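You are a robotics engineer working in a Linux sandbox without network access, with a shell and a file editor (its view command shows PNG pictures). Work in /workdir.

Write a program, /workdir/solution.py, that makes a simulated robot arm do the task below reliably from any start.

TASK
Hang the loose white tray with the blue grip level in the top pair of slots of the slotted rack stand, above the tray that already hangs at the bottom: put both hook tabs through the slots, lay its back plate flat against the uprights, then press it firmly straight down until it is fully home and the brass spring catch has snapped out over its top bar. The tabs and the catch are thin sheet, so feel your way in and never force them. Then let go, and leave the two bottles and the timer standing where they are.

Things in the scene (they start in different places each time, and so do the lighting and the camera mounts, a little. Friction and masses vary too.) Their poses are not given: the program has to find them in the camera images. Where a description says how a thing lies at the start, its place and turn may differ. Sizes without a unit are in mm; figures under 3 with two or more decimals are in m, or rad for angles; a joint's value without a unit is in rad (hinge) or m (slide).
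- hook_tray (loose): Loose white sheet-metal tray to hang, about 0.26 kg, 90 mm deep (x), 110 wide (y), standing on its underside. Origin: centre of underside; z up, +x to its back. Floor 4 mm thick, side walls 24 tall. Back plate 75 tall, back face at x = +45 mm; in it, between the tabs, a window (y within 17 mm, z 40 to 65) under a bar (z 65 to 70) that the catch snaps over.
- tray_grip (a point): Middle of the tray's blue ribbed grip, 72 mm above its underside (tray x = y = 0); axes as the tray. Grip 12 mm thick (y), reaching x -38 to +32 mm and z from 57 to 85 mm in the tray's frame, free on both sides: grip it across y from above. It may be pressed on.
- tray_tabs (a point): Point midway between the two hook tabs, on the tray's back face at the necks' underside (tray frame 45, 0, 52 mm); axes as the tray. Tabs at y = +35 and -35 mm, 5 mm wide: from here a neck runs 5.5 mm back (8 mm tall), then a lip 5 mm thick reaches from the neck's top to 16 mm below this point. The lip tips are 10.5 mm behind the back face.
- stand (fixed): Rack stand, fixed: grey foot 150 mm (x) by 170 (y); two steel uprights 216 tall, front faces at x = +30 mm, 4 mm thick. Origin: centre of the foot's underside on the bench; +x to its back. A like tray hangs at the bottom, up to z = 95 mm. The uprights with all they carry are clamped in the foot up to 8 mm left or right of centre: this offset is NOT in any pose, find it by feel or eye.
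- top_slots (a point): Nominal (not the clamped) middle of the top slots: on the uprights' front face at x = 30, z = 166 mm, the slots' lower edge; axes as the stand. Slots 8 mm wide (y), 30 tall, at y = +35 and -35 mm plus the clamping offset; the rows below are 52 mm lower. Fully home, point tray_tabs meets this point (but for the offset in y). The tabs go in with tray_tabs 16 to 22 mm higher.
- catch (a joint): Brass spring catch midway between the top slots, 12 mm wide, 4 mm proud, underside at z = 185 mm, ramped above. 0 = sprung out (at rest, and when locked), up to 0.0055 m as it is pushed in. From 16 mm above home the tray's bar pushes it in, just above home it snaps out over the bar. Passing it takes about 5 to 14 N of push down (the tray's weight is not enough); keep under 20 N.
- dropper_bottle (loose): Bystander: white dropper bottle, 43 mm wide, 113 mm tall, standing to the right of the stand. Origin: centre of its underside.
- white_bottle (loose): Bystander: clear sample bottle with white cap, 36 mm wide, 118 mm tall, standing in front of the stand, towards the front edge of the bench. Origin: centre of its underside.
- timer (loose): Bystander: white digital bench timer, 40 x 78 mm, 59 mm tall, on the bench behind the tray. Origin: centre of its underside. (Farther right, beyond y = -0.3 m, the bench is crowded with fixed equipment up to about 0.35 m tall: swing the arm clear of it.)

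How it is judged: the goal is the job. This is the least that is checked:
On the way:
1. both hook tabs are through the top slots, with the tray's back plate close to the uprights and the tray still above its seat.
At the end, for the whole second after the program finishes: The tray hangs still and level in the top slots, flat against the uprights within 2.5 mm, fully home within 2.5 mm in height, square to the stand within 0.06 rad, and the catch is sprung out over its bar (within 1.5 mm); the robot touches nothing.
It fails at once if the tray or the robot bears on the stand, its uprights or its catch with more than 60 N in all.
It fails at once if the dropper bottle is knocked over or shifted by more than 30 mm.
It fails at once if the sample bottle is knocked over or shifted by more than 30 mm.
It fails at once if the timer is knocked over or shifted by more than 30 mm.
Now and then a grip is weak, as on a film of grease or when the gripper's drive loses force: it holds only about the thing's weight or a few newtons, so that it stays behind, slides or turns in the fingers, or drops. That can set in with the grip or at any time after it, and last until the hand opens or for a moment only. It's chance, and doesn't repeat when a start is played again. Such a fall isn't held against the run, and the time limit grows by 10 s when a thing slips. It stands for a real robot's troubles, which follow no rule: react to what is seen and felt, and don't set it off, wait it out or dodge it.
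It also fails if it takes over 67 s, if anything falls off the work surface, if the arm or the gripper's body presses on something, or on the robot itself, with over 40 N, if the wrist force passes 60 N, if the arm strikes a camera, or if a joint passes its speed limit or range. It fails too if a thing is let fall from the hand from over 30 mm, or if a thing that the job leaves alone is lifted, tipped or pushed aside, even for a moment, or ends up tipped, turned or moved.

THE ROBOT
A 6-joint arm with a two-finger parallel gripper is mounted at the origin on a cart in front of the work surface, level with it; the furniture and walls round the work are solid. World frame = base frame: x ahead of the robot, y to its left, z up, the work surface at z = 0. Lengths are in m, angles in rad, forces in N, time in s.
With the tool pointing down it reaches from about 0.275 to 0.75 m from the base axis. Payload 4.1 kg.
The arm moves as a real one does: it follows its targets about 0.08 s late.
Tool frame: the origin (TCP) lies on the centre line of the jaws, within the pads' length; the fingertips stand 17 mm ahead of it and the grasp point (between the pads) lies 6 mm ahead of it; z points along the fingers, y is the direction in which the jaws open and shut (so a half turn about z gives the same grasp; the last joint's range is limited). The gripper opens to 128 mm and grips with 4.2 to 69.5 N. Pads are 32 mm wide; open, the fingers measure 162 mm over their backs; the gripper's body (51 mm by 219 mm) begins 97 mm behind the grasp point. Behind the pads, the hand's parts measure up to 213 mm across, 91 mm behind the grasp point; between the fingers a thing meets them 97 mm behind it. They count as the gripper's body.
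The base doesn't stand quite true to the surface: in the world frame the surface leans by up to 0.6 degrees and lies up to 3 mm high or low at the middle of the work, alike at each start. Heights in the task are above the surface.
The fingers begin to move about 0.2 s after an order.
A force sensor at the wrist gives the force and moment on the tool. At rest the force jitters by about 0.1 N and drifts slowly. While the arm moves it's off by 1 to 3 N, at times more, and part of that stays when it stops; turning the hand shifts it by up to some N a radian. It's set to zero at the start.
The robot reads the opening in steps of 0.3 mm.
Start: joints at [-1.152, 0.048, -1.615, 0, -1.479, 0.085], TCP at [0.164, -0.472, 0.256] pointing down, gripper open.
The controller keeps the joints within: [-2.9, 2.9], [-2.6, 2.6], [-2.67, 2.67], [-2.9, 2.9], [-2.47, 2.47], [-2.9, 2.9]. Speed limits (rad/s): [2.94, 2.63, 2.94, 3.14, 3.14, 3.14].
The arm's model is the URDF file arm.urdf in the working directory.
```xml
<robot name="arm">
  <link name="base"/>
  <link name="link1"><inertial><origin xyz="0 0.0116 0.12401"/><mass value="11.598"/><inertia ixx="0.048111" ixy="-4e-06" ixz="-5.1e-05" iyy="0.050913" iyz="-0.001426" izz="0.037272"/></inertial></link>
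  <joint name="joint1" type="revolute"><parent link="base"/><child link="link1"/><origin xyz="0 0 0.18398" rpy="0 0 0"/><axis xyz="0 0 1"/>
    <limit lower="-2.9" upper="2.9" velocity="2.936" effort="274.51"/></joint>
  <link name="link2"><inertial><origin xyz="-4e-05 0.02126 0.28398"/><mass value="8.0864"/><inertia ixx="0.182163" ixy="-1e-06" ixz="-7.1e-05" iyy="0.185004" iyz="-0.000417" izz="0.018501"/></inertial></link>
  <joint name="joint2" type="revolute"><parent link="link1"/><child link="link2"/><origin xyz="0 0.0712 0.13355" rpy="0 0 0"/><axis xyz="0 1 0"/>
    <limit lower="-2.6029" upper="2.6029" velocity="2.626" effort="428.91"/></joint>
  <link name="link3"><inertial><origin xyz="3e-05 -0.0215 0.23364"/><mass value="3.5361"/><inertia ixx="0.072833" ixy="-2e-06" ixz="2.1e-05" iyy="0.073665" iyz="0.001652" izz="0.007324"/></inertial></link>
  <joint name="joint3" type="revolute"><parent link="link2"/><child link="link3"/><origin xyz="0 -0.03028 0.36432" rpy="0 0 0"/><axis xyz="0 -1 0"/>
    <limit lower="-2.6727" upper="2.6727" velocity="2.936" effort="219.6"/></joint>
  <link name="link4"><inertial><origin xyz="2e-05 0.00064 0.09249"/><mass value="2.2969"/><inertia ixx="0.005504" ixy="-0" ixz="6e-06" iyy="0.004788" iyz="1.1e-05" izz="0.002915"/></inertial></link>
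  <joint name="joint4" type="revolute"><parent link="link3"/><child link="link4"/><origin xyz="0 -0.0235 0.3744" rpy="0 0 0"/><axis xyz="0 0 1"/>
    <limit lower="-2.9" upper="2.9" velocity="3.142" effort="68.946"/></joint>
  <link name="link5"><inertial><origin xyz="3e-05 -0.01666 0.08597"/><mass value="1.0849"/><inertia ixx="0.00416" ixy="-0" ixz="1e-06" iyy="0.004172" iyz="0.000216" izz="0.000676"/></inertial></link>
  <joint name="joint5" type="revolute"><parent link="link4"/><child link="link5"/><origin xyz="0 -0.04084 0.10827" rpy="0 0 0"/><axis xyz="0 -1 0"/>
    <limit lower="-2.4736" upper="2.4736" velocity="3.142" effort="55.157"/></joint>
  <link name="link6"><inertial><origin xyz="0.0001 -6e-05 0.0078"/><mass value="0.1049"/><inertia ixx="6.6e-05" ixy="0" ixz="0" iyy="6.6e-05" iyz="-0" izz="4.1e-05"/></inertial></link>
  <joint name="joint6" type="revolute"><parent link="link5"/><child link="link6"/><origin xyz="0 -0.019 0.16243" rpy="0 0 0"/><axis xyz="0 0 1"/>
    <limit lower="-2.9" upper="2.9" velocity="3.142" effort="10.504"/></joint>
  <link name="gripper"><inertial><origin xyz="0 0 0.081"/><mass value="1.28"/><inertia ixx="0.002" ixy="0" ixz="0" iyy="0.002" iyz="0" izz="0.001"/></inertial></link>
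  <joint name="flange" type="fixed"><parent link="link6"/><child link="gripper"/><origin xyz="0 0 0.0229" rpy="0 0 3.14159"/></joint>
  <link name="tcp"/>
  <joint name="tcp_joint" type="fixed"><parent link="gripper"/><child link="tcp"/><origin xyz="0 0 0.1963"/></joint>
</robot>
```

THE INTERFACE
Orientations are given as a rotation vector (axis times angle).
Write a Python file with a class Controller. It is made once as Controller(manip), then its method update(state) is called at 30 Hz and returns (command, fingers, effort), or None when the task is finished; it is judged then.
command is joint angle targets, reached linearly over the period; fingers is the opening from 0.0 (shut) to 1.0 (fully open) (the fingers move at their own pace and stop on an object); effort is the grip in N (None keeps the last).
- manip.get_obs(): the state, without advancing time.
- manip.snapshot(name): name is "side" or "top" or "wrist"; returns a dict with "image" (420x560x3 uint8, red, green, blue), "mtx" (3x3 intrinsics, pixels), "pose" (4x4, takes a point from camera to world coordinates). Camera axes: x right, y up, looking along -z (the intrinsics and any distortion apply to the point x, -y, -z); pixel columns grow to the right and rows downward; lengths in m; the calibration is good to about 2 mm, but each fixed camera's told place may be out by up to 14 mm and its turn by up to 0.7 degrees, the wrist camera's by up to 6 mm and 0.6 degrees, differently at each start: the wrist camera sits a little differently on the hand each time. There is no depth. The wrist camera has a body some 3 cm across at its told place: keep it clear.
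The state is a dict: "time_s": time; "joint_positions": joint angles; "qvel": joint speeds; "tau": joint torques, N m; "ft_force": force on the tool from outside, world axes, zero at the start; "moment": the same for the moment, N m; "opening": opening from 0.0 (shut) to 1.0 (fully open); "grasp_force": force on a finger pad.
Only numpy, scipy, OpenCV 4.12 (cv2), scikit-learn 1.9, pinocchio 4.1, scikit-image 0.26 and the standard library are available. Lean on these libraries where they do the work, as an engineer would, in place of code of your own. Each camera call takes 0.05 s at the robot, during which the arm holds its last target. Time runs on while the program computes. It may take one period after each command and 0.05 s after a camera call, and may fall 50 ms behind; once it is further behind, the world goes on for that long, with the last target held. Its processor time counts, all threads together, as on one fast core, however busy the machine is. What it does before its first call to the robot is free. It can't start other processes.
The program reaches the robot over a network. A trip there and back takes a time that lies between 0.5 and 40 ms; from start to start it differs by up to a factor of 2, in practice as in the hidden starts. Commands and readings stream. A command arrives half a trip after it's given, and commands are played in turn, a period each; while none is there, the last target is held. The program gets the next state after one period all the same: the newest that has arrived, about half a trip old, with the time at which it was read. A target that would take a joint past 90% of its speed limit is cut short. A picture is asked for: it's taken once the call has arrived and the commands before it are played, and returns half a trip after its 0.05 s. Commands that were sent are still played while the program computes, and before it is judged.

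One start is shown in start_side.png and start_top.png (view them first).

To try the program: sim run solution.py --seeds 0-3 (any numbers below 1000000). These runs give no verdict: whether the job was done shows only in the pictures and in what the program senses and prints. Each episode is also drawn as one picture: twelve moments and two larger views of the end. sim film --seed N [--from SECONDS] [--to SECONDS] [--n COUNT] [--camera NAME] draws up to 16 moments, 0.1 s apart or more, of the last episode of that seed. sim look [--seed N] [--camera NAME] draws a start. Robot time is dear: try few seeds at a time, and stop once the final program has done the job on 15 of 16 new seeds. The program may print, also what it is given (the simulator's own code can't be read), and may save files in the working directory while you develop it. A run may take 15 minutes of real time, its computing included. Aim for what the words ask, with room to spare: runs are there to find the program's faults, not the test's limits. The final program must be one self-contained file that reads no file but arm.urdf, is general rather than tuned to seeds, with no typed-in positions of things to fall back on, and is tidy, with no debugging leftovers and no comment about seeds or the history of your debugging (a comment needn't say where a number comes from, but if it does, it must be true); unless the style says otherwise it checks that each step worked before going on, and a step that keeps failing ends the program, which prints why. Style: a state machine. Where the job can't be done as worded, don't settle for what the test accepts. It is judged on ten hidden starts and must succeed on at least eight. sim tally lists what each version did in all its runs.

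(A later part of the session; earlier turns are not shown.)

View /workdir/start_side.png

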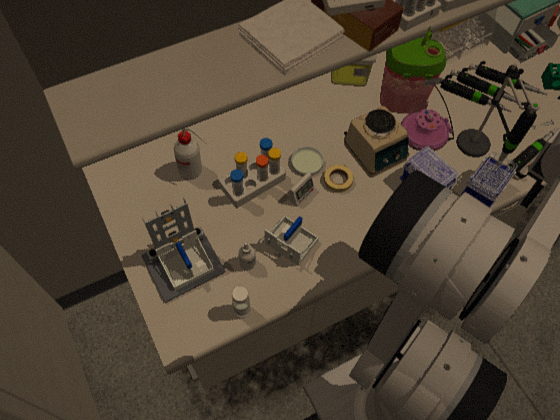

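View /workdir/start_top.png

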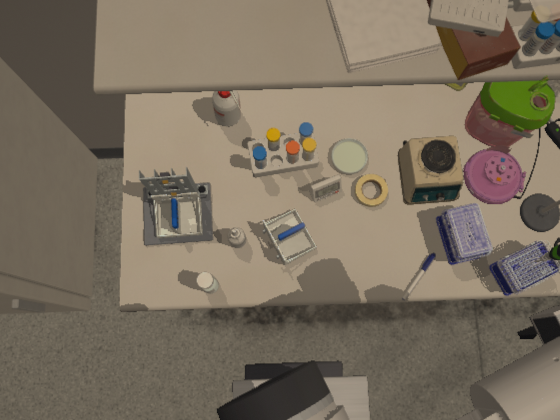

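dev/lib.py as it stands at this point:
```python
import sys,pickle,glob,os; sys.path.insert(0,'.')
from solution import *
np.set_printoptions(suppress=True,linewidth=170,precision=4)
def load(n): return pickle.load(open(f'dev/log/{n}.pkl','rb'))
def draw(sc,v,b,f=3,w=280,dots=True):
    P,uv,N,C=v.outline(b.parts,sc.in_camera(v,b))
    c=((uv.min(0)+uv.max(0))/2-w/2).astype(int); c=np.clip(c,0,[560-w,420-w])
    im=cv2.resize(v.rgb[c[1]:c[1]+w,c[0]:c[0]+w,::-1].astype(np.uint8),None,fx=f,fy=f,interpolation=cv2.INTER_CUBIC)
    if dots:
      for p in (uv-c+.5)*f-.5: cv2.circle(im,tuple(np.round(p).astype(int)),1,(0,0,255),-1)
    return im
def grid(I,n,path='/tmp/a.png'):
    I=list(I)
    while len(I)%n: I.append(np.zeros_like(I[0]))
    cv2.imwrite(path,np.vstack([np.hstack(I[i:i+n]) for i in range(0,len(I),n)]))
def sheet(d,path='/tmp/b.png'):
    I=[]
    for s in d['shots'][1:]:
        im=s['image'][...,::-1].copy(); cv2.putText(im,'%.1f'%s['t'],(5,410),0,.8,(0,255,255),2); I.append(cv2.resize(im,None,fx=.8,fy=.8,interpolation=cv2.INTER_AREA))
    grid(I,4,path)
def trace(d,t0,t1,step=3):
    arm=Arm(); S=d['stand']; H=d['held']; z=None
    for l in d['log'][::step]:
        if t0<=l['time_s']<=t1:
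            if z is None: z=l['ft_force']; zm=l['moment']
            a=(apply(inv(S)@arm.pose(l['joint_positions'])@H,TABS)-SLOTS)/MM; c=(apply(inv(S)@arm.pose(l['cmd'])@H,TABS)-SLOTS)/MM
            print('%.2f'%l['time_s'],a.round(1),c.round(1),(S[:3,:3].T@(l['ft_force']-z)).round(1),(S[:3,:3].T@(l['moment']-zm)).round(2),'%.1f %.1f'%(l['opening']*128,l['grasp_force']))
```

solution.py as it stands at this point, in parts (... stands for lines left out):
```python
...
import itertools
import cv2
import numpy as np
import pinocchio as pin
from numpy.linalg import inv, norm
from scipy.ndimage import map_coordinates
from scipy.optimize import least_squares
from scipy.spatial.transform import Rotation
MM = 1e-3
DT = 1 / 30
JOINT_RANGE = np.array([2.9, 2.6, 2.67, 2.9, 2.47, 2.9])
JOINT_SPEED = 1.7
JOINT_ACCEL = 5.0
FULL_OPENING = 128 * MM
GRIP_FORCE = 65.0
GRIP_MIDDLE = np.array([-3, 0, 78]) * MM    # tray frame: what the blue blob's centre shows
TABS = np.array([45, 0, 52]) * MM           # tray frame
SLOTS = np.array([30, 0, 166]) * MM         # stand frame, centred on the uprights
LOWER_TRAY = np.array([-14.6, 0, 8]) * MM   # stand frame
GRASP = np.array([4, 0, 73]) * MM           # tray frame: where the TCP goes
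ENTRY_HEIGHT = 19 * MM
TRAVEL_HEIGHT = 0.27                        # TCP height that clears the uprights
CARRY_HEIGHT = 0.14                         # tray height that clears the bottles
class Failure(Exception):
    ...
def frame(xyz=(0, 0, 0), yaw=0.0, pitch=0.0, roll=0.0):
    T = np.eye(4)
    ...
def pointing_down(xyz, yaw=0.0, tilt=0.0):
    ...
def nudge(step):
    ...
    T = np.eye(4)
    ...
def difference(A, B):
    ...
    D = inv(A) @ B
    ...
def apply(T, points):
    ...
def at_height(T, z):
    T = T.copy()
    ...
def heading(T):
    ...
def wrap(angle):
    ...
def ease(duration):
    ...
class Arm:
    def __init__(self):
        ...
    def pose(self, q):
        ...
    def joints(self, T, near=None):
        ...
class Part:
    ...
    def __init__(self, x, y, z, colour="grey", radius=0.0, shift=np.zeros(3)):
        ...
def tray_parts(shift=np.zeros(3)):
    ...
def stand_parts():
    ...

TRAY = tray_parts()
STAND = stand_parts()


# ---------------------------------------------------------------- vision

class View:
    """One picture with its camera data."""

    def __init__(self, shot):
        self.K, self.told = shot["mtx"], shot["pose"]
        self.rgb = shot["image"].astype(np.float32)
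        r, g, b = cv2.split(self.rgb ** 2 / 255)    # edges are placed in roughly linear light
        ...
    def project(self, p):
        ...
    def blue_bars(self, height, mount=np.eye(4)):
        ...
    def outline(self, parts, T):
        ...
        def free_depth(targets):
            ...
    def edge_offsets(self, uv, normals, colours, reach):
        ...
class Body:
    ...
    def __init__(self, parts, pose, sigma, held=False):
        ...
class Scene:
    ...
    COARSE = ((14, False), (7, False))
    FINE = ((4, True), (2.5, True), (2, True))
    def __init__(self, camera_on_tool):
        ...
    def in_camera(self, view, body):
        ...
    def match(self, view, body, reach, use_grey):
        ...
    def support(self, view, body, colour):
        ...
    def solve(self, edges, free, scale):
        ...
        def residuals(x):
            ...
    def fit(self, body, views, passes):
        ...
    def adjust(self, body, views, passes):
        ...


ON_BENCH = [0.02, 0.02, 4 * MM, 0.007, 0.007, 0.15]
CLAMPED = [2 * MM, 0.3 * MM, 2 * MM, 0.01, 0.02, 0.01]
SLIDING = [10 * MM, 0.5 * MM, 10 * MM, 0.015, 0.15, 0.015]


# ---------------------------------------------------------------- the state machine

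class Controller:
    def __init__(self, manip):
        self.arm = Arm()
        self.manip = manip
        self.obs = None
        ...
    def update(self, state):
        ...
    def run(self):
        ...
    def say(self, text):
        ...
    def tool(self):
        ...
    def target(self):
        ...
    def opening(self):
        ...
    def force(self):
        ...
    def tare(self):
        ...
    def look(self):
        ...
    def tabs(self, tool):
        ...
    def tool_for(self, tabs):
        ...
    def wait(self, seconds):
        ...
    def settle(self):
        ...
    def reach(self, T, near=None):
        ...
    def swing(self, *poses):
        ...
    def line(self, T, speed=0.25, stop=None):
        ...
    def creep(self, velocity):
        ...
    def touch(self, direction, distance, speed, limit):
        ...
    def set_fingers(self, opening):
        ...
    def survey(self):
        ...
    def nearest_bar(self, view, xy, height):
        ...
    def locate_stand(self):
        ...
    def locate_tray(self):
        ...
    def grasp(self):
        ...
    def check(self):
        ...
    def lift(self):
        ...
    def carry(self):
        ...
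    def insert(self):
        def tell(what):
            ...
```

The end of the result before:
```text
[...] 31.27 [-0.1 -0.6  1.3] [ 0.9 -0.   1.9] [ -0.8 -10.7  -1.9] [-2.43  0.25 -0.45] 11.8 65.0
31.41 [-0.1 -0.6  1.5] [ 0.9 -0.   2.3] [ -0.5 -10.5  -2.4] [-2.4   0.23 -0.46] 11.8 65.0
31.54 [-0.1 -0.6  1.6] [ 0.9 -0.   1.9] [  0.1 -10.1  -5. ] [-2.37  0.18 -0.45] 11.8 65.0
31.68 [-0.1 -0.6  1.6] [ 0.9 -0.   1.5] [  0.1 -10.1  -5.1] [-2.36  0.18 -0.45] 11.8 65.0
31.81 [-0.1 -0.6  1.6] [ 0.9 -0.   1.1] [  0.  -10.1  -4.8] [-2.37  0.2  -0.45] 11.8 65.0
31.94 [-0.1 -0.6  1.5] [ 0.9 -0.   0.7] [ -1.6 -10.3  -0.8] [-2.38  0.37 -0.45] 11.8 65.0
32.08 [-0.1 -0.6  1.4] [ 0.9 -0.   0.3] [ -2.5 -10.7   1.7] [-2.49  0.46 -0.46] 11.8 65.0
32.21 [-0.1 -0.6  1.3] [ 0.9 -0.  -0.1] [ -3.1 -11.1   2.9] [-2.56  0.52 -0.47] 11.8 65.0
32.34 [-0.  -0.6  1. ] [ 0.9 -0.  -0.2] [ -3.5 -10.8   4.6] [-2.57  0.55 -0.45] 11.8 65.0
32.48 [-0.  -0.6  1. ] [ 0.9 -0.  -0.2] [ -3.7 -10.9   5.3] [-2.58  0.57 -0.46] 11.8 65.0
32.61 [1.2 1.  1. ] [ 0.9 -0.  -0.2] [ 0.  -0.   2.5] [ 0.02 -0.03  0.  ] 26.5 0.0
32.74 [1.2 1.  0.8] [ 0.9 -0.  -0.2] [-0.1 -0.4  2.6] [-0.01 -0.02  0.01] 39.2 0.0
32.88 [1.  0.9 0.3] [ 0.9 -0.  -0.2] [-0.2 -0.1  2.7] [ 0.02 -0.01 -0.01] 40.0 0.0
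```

```bash
cd /workdir; python - <<'E'
s=open('solution.py').read()
a=s.index('class View:'); b=s.index('# ---------------------------------------------------------------- the state machine')
new='''def free_depth(parts, T, targets, ignore=None):
    """How far beyond each target (camera frame) its ray runs before it meets a part of a body at T."""
    eye = inv(T)[:3, 3]
    boxes = np.array([part.box for part in parts]) - eye[:, None]
    t = boxes[None] / (targets @ T[:3, :3] + 1e-12)[:, None, :, None]
    near = np.minimum(t[..., 0], t[..., 1]).max(2)
    far = np.maximum(t[..., 0], t[..., 1]).min(2)
    near[near >= far] = np.inf
    if ignore is not None:
        near[np.arange(len(targets)), ignore] = np.inf
    return (near.min(1) - 1) * -targets[:, 2]


class View:
    """One picture with its camera data."""

    def __init__(self, shot):
        self.K, self.told = shot["mtx"], shot["pose"]
        rgb = shot["image"].astype(np.float32)
        r, g, b = cv2.split(rgb)
        self.blue = ((b > 1.6 * r + 5) & (b > 1.2 * g) & (g > 1.25 * r) & (b > 30)).astype(np.uint8)
        self.hand = cv2.dilate((rgb.max(2) < 30).astype(np.uint8), np.ones((7, 7)))
        self.hand[345:] = 1     # the gripper's body fills the bottom of a wrist picture
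        patch = cv2.GaussianBlur(cv2.morphologyEx(self.blue, cv2.MORPH_CLOSE, np.ones((5, 5))) * 100.0, None, 1)
        r, g, b = cv2.split(rgb ** 2 / 255)     # edges are placed in roughly linear light
        self.coarse = {"blue": patch}
        self.fine = {"grey": (r + g + b) / 3, "blue": b - 1.2 * r, "brass": r - b}

    def project(self, p):
        return np.c_[self.K[0, 2] - self.K[0, 0] * p[:, 0] / p[:, 2],
                     self.K[1, 2] + self.K[1, 1] * p[:, 1] / p[:, 2]]

    def blue_bars(self, height, mount=np.eye(4)):
        """Centre and direction of each blue patch that has a grip's size if it lies at that height."""
        count, labels, stats, _ = cv2.connectedComponentsWithStats(self.blue)
        camera = self.told @ mount
        bars = []
        for i in range(1, count):
            if stats[i, cv2.CC_STAT_AREA] < 50:
                continue
            v, u = np.nonzero(labels == i)
            rays = np.c_[u, v, np.ones(len(u))] @ inv(self.K).T * [1, -1, -1] @ camera[:3, :3].T
            xy = camera[:2, 3] + rays[:, :2] * (height - camera[2, 3]) / rays[:, 2:]
            spread, axes = np.linalg.eigh(np.cov(xy.T))
            width, length = np.sqrt(12 * np.abs(spread))
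            if 0.055 < length < 0.095 and 0.006 < width < 0.45 * length:
                bars.append((xy.mean(0), np.arctan(axes[1, 1] / (axes[0, 1] or 1e-9))))
        return bars

    def outline(self, parts, T):
        """Visible outline of a body with pose T in the camera: points, pixels, normals, colours."""
        points, normals, owner = [], [], []
        for i, part in enumerate(parts):
            if part.colour is None:
                continue
            uv = self.project(apply(T, part.vertices))
            ring = cv2.convexHull(uv.astype(np.float32), returnPoints=False)[:, 0]
            ring = np.r_[ring, ring[0]]
            sides = np.diff(uv[ring], axis=0)
            length = norm(sides, axis=1) + 1e-9
            ends = np.r_[0, np.cumsum(length)]
            along = np.arange(0.5, min(ends[-1], 3000), 4.0 if part.colour == "grey" else 2.0)
            k = np.searchsorted(ends, along) - 1
            u = (along - ends[k]) / length[k]
            if len(part.vertices) == 8:
                off_corner = np.minimum(u, 1 - u) * length[k] > 1.5
                k, u = k[off_corner], u[off_corner]
            a, b = part.vertices[ring[k]], part.vertices[ring[k + 1]]
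            points.append(a + u[:, None] * (b - a))
            normals.append(np.c_[sides[k, 1], -sides[k, 0]] / length[k, None])
            owner += [i] * len(k)
        points, normals = np.vstack(points), np.vstack(normals)
        colours = np.array([parts[i].colour for i in owner])
        seen = apply(T, points)
        uv = self.project(seen)
        outward = np.c_[normals * [-1, 1], np.zeros(len(seen))] * seen[:, 2:] / self.K[0, 0]
        keep = free_depth(parts, T, seen + outward, owner) > np.where(colours == "grey", 6 * MM, -2 * MM)
        keep &= free_depth(parts, T, seen - outward, owner) > -3 * MM
        keep &= (uv > 6).all(1) & (uv < np.array(self.hand.shape[::-1]) - 7).all(1)
        keep[keep] = self.hand[uv[keep, 1].astype(int), uv[keep, 0].astype(int)] == 0
        return points[keep], uv[keep], normals[keep], colours[keep]

    def edge_offsets(self, uv, normals, colours, reach):
        """Distance along each normal to the likeliest image edge within reach pixels, or NaN.

        A long reach follows the blue patch alone, a short one all edges.
        """
        s = np.arange(-reach - 1, reach + 1.01, 0.5)
        tangents = normals[:, ::-1] * [1, -1]
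        xy = (uv[:, None, None] + s[:, None, None] * normals[:, None, None]
              + np.array([-1, 0, 1])[:, None] * tangents[:, None, None])
        profile = np.zeros(xy.shape[:2])
        for name, channel in (self.coarse if reach > 6 else self.fine).items():
            m = colours == name
            profile[m] = map_coordinates(channel, [xy[m, ..., 1], xy[m, ..., 0]],
                                         order=1, mode="nearest").mean(2)
        slope = profile[:, :-2] - profile[:, 2:]
        grey = colours == "grey"
        slope[grey] = np.abs(slope[grey])
        before, here, after, s = slope[:, :-2], slope[:, 1:-1], slope[:, 2:], s[2:-2]
        floor = 1.0 + 0.03 * np.abs(profile).mean(1, keepdims=True)
        peak = (here >= before) & (here > after) & (here > floor)
        score = peak * np.sqrt(np.abs(here)) * np.exp(-(s / reach) ** 2)
        best = np.arange(len(uv)), score.argmax(1)
        before, here, after = before[best], here[best], after[best]
        offset = s[best[1]] + 0.25 * (before - after) / np.minimum(before - 2 * here + after, -1e-6)
        return np.where(score[best] > 0, offset, np.nan)


class Body:
    """A pose to be estimated, with a prior. A held body's pose is in the tool frame."""

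    def __init__(self, parts, pose, sigma, held=False, behind=None):
        self.parts, self.held, self.behind = parts, held, behind
        self.pose = self.prior = pose
        self.sigma = np.array(sigma)


class Scene:
    """Fits bodies, and the error of the wrist camera's mount, to edges in wrist pictures."""

    def __init__(self, camera_on_tool):
        self.camera_on_tool = camera_on_tool
        self.mount = Body(None, np.eye(4), [4 * MM] * 3 + [0.008] * 3)
        self.edges = {}

    def in_camera(self, view, body):
        return inv((self.camera_on_tool if body.held else view.told) @ self.mount.pose) @ body.pose

    def outline(self, view, body):
        T = self.in_camera(view, body)
        outline = view.outline(body.parts, T)
        if body.behind is None:
            return outline
        clear = free_depth(body.behind.parts, self.in_camera(view, body.behind), apply(T, outline[0])) > 0
        return [column[clear] for column in outline]

    def match(self, view, body, reach):
        points, uv, normals, colours = self.outline(view, body)
        offset = view.edge_offsets(uv, normals, colours, reach)
        ok = np.isfinite(offset)
        return points[ok], normals[ok], (uv + offset[:, None] * normals)[ok]

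    def support(self, view, body, colour):
        """Share of the body's outline in that colour that lies on an image edge."""
        _, uv, normals, colours = self.outline(view, body)
        hits = np.abs(view.edge_offsets(uv, normals, colours, 2)[colours == colour]) < 1.0
        return float(hits.sum() / max(len(hits), 12))

    def solve(self, edges, free, scale):
        """Least squares over the free poses; edges more than scale pixels off count for little."""
        start = [body.pose for body in free]

        def residuals(x):
            for body, pose, step in zip(free, start, x.reshape(-1, 6)):
                body.pose = pose @ nudge(step)
            e = np.concatenate([((view.project(apply(self.in_camera(view, body), points)) - uv)
                                 * normals).sum(1) for (view, body), (points, normals, uv) in edges.items()])
            cauchy = np.sign(e) * scale * np.sqrt(np.log1p((e / scale) ** 2))
            return np.concatenate([cauchy] + [difference(b.prior, b.pose) / b.sigma for b in free])

        residuals(least_squares(residuals, np.zeros(6 * len(free)), method="lm",
                                x_scale="jac", ftol=1e-4, max_nfev=150).x)

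    def fit(self, view, body):
        """Fit one body to one view, leaving all else as it is."""
        for reach in (28, 14, 7, 5, 3, 2):
            self.solve({(view, body): self.match(view, body, reach)}, [body], reach / 4)
        return body

    def add(self, view, body):
        """Add a view of a body, and fit the mount and all bodies to all views so far."""
        alone = self.fit(view, Body(body.parts, body.pose, [0.01, 0.01, 0.005, 0.01, 0.01, 0.05], body.held))
        self.edges[view, body] = self.match(view, alone, 2)
        free = [self.mount, *dict.fromkeys(b for _, b in self.edges)]
        self.solve(self.edges, free, 5)
        self.solve(self.edges, free, 1)
        self.edges = {key: self.match(*key, 2.5) for key in self.edges}
        self.solve(self.edges, free, 0.5)


ON_BENCH = [0.02, 0.02, 4 * MM, 0.007, 0.007, 0.15]
CLAMPED = [2 * MM, 0.2 * MM, 2 * MM, 0.005, 0.02, 0.005]
SLIDING = [10 * MM, 0.5 * MM, 10 * MM, 0.01, 0.15, 0.01]


'''
s=s[:a]+new+s[b:]
open('solution.py','w').write(s)
E
sed -i 's/P,uv,N,C=v.outline(b.parts,sc.in_camera(v,b))/P,uv,N,C=sc.outline(v,b)/' dev/lib.py
cat > dev/t3.py <<'E'
exec(open('dev/lib.py').read())
import time
d=load(220038676)
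sc=Scene(d['X']); arm=Arm()
V=[View(s) for s in d['shots'][2:]]
st=Body(STAND,d['stand'],ON_BENCH); tr=Body(TRAY,d['tray'],ON_BENCH); g=pointing_down([.004,0,.073]); h=Body(TRAY,inv(g),CLAMPED,True)
for b in (st,tr): b.prior=frame([*b.pose[:2,3],0],heading(b.pose))
for v,b in zip(V,[st,st,st,tr,tr,h]):
    t=time.time(); sc.add(v,b); print('%.2f'%(time.time()-t),difference(np.eye(4),sc.mount.pose),difference(d['stand'],st.pose),[round(sc.support(v,b,c),2) for c in ('blue','grey')])
print(difference(inv(g),h.pose))
I=[draw(sc,V[1],st,w=200),draw(sc,V[4],tr,w=200),draw(sc,V[5],h,w=200)]
for i in (5,6,7,8,9):
    b=sc.fit(V[i],Body(TRAY,h.pose,SLIDING,True,st)); print(difference(h.pose,b.pose),[round(sc.support(V[i],b,c),2) for c in ('blue','grey')],(apply(inv(st.pose)@V[i].told@inv(d['X'])@b.pose,TABS)-SLOTS)/MM)
    if i in (6,8): I.append(draw(sc,V[i],b,w=200))
b=sc.fit(V[10],Body(TRAY,st.pose@frame(SLOTS-TABS),[.005,.005,.005,.02,.05,.02],False,st)); print(difference(b.prior,b.pose)); I.append(draw(sc,V[10],b,w=200))
grid(I,3)
E
OMP_NUM_THREADS=1 python dev/t3.py
```

View /tmp/a.png

```text
0.12 [ 0.0001 -0.0015  0.0087  0.0039  0.0025  0.0004] [ 0.0027  0.0017 -0.0067 -0.0022 -0.0059  0.0084] [0.94, 0.82]
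0.14 [-0.     -0.0093  0.0024 -0.0006 -0.0037 -0.0063] [-0.0081 -0.001  -0.0086 -0.0019 -0.0047  0.0052] [0.93, 0.66]
0.15 [ 0.0002  0.0005  0.0028 -0.0084 -0.008  -0.0079] [-0.001  -0.0023 -0.0029  0.0005 -0.0104  0.005 ] [1.0, 0.56]
0.16 [ 0.0003  0.0043  0.004  -0.0122 -0.0018 -0.0096] [ 0.0019  0.0001 -0.0009  0.0046 -0.0116  0.0033] [0.89, 0.85]
0.18 [ 0.0019  0.0105  0.0052 -0.011  -0.0073 -0.0078] [ 0.009  -0.0038  0.0011 -0.0014 -0.0159  0.0051] [0.57, 0.61]
0.26 [ 0.0027  0.0092  0.0045 -0.0083 -0.0052 -0.0078] [ 0.009  -0.0037  0.0009  0.0007 -0.0192  0.0047] [1.0, 0.79]
[ 0.0088  0.0001  0.0029 -0.0027  0.003  -0.0047]
Traceback (most recent call last):
  File "/workdir/dev/t3.py", line 11, in <module>
    I=[draw(sc,V[1],st,w=200),draw(sc,V[4],tr,w=200),draw(sc,V[5],h,w=200)]
       ~~~~^^^^^^^^^^^^^^^^^^
  File "<string>", line 8, in draw
AttributeError: 'View' object has no attribute 'rgb'
```

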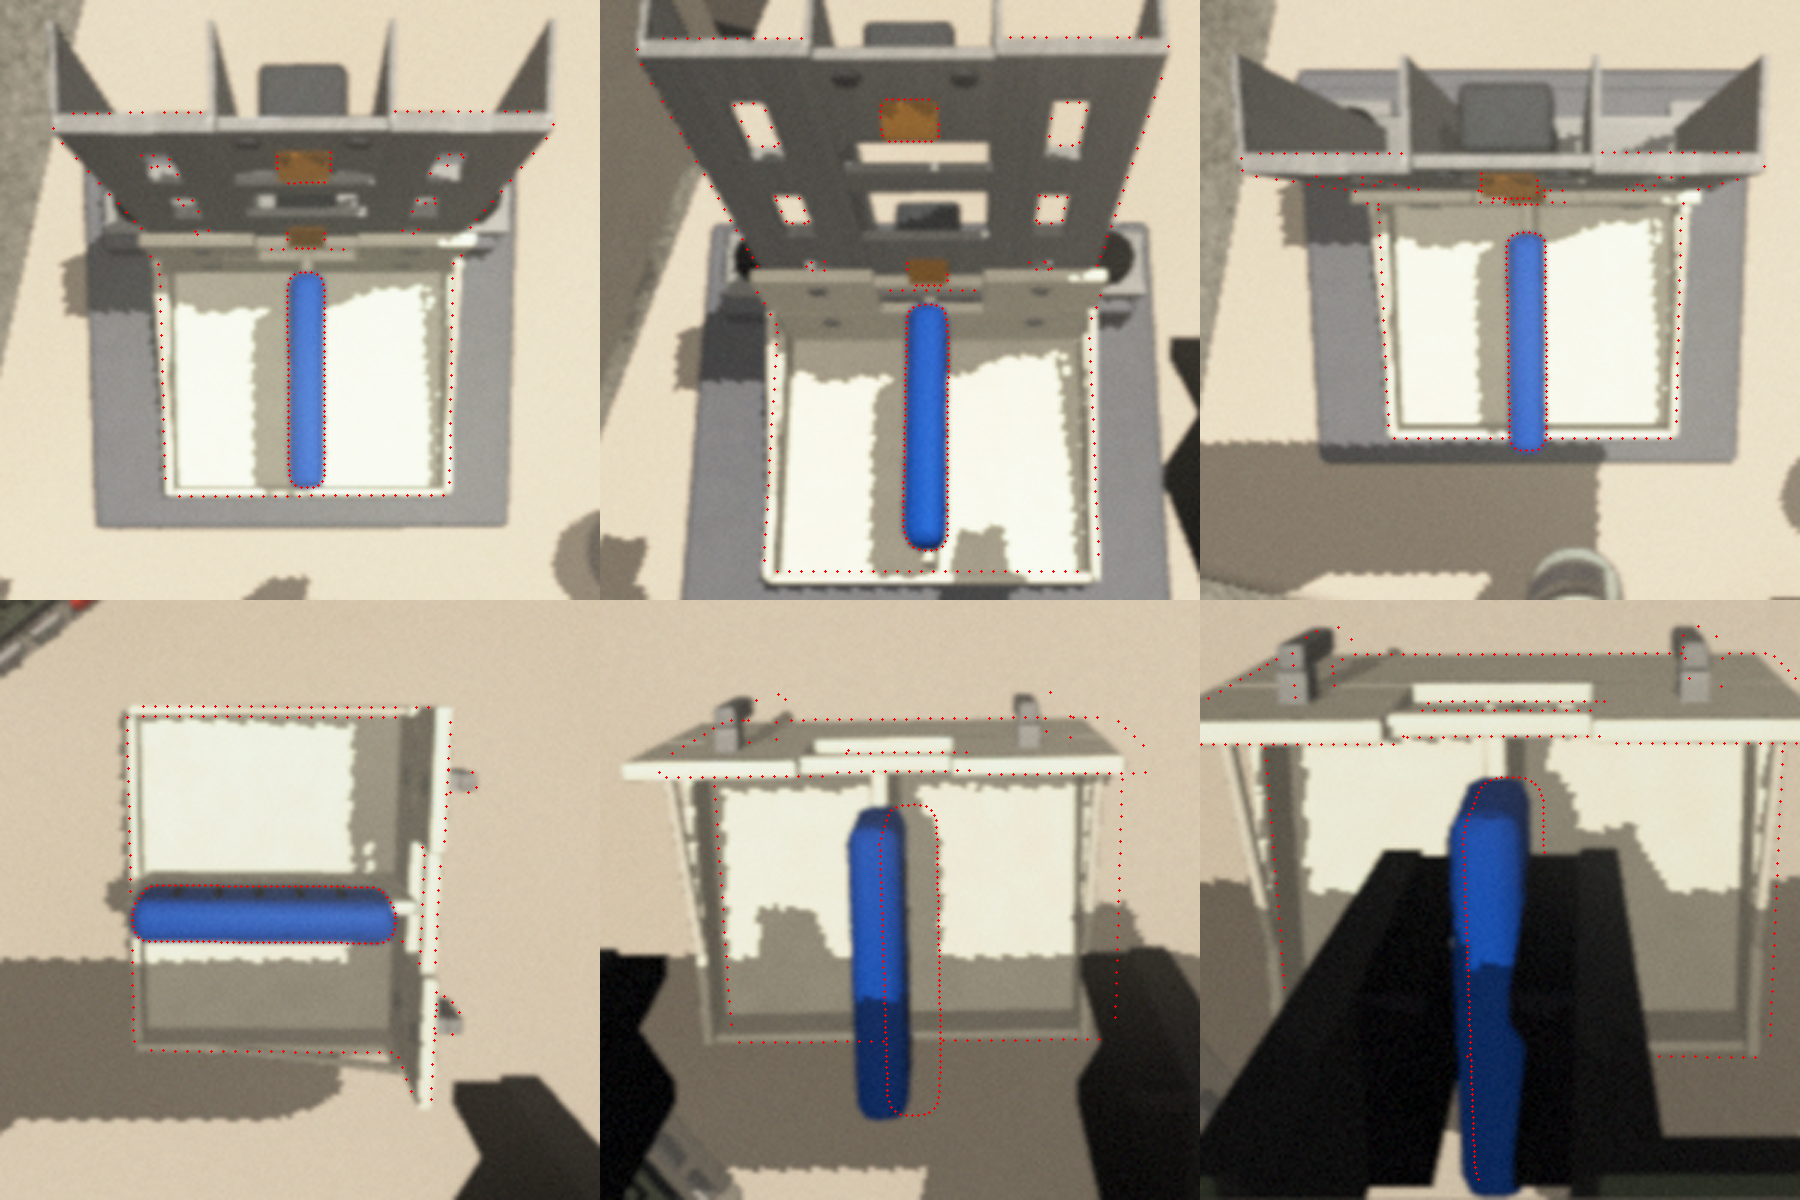

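```bash
cd /workdir; python - <<'E'
s=open('solution.py').read()
s=s.replace("def solve(self, edges, free, scale):","def solve(self, edges, free, scale, noise=1.0):")
s=s.replace("np.concatenate([cauchy] +","np.concatenate([cauchy / noise] +")
s=s.replace("""        for reach in (28, 14, 7, 5, 3, 2):
            self.solve({(view, body): self.match(view, body, reach)}, [body], reach / 4)""","""        for reach, noise in ((28, 12), (14, 8), (7, 6), (5, 3), (3, 1.5), (2, 1)):
            self.solve({(view, body): self.match(view, body, reach)}, [body], reach / 4, noise)""")
open('solution.py','w').write(s)
E
cat >> dev/lib.py <<'E'
_V=View
class View(_V):
    def __init__(s,shot): super().__init__(shot); s.rgb=shot['image']
E
OMP_NUM_THREADS=1 python dev/t3.py
```

View /tmp/a.png

```text
0.09 [ 0.     -0.0003  0.001   0.0003 -0.0006 -0.0001] [ 0.0023  0.001   0.0011  0.0001 -0.008   0.0101] [1.0, 0.82]
0.12 [-0.     -0.0001 -0.001  -0.     -0.0029 -0.0097] [ 0.0019 -0.0008 -0.0009 -0.0024 -0.0075  0.0029] [1.0, 0.79]
0.13 [ 0.0002  0.0007 -0.0004 -0.0032 -0.004  -0.0104] [ 0.0014 -0.0014 -0.0002 -0.0028 -0.005   0.0016] [1.0, 0.73]
0.13 [ 0.0002  0.0008 -0.0004 -0.0038 -0.0007 -0.0112] [ 0.0012 -0.0001 -0.0002 -0.0002 -0.0044  0.0006] [0.99, 0.96]
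0.16 [ 0.0028  0.0032 -0.0003 -0.0012 -0.0032 -0.0095] [ 0.0048 -0.0037  0.0005 -0.0026 -0.0079  0.0025] [1.0, 0.78]
0.20 [ 0.0033  0.0032 -0.0004 -0.0014 -0.0018 -0.0092] [ 0.0047 -0.0036  0.0005 -0.0017 -0.0077  0.0026] [1.0, 0.85]
[ 0.0035  0.0002  0.     -0.0023  0.0007 -0.0045]
[ 0.0001  0.0001 -0.0001  0.0006 -0.0041 -0.0031] [1.0, 0.82] [-110.4762 -405.6421  -97.7457]
[ 0.0001 -0.0001 -0.     -0.0005 -0.002  -0.0005] [1.0, 0.84] [-16.2265   2.4762  19.8397]
[ 0.0014 -0.0002 -0.0003 -0.0019 -0.0206 -0.0037] [1.0, 0.71] [ 0.028   1.9639 19.3813]
[ 0.002  -0.0003 -0.0004 -0.0048 -0.0304 -0.007 ] [1.0, 0.75] [0.2909 1.7743 0.7627]
[-0.0002 -0.0004 -0.0063 -0.0019 -0.0601 -0.0051] [0.63, 0.63] [-2.9253  2.6586 -4.4245]
[ 0.0002  0.0032 -0.0027  0.0159 -0.0319  0.0003]
```

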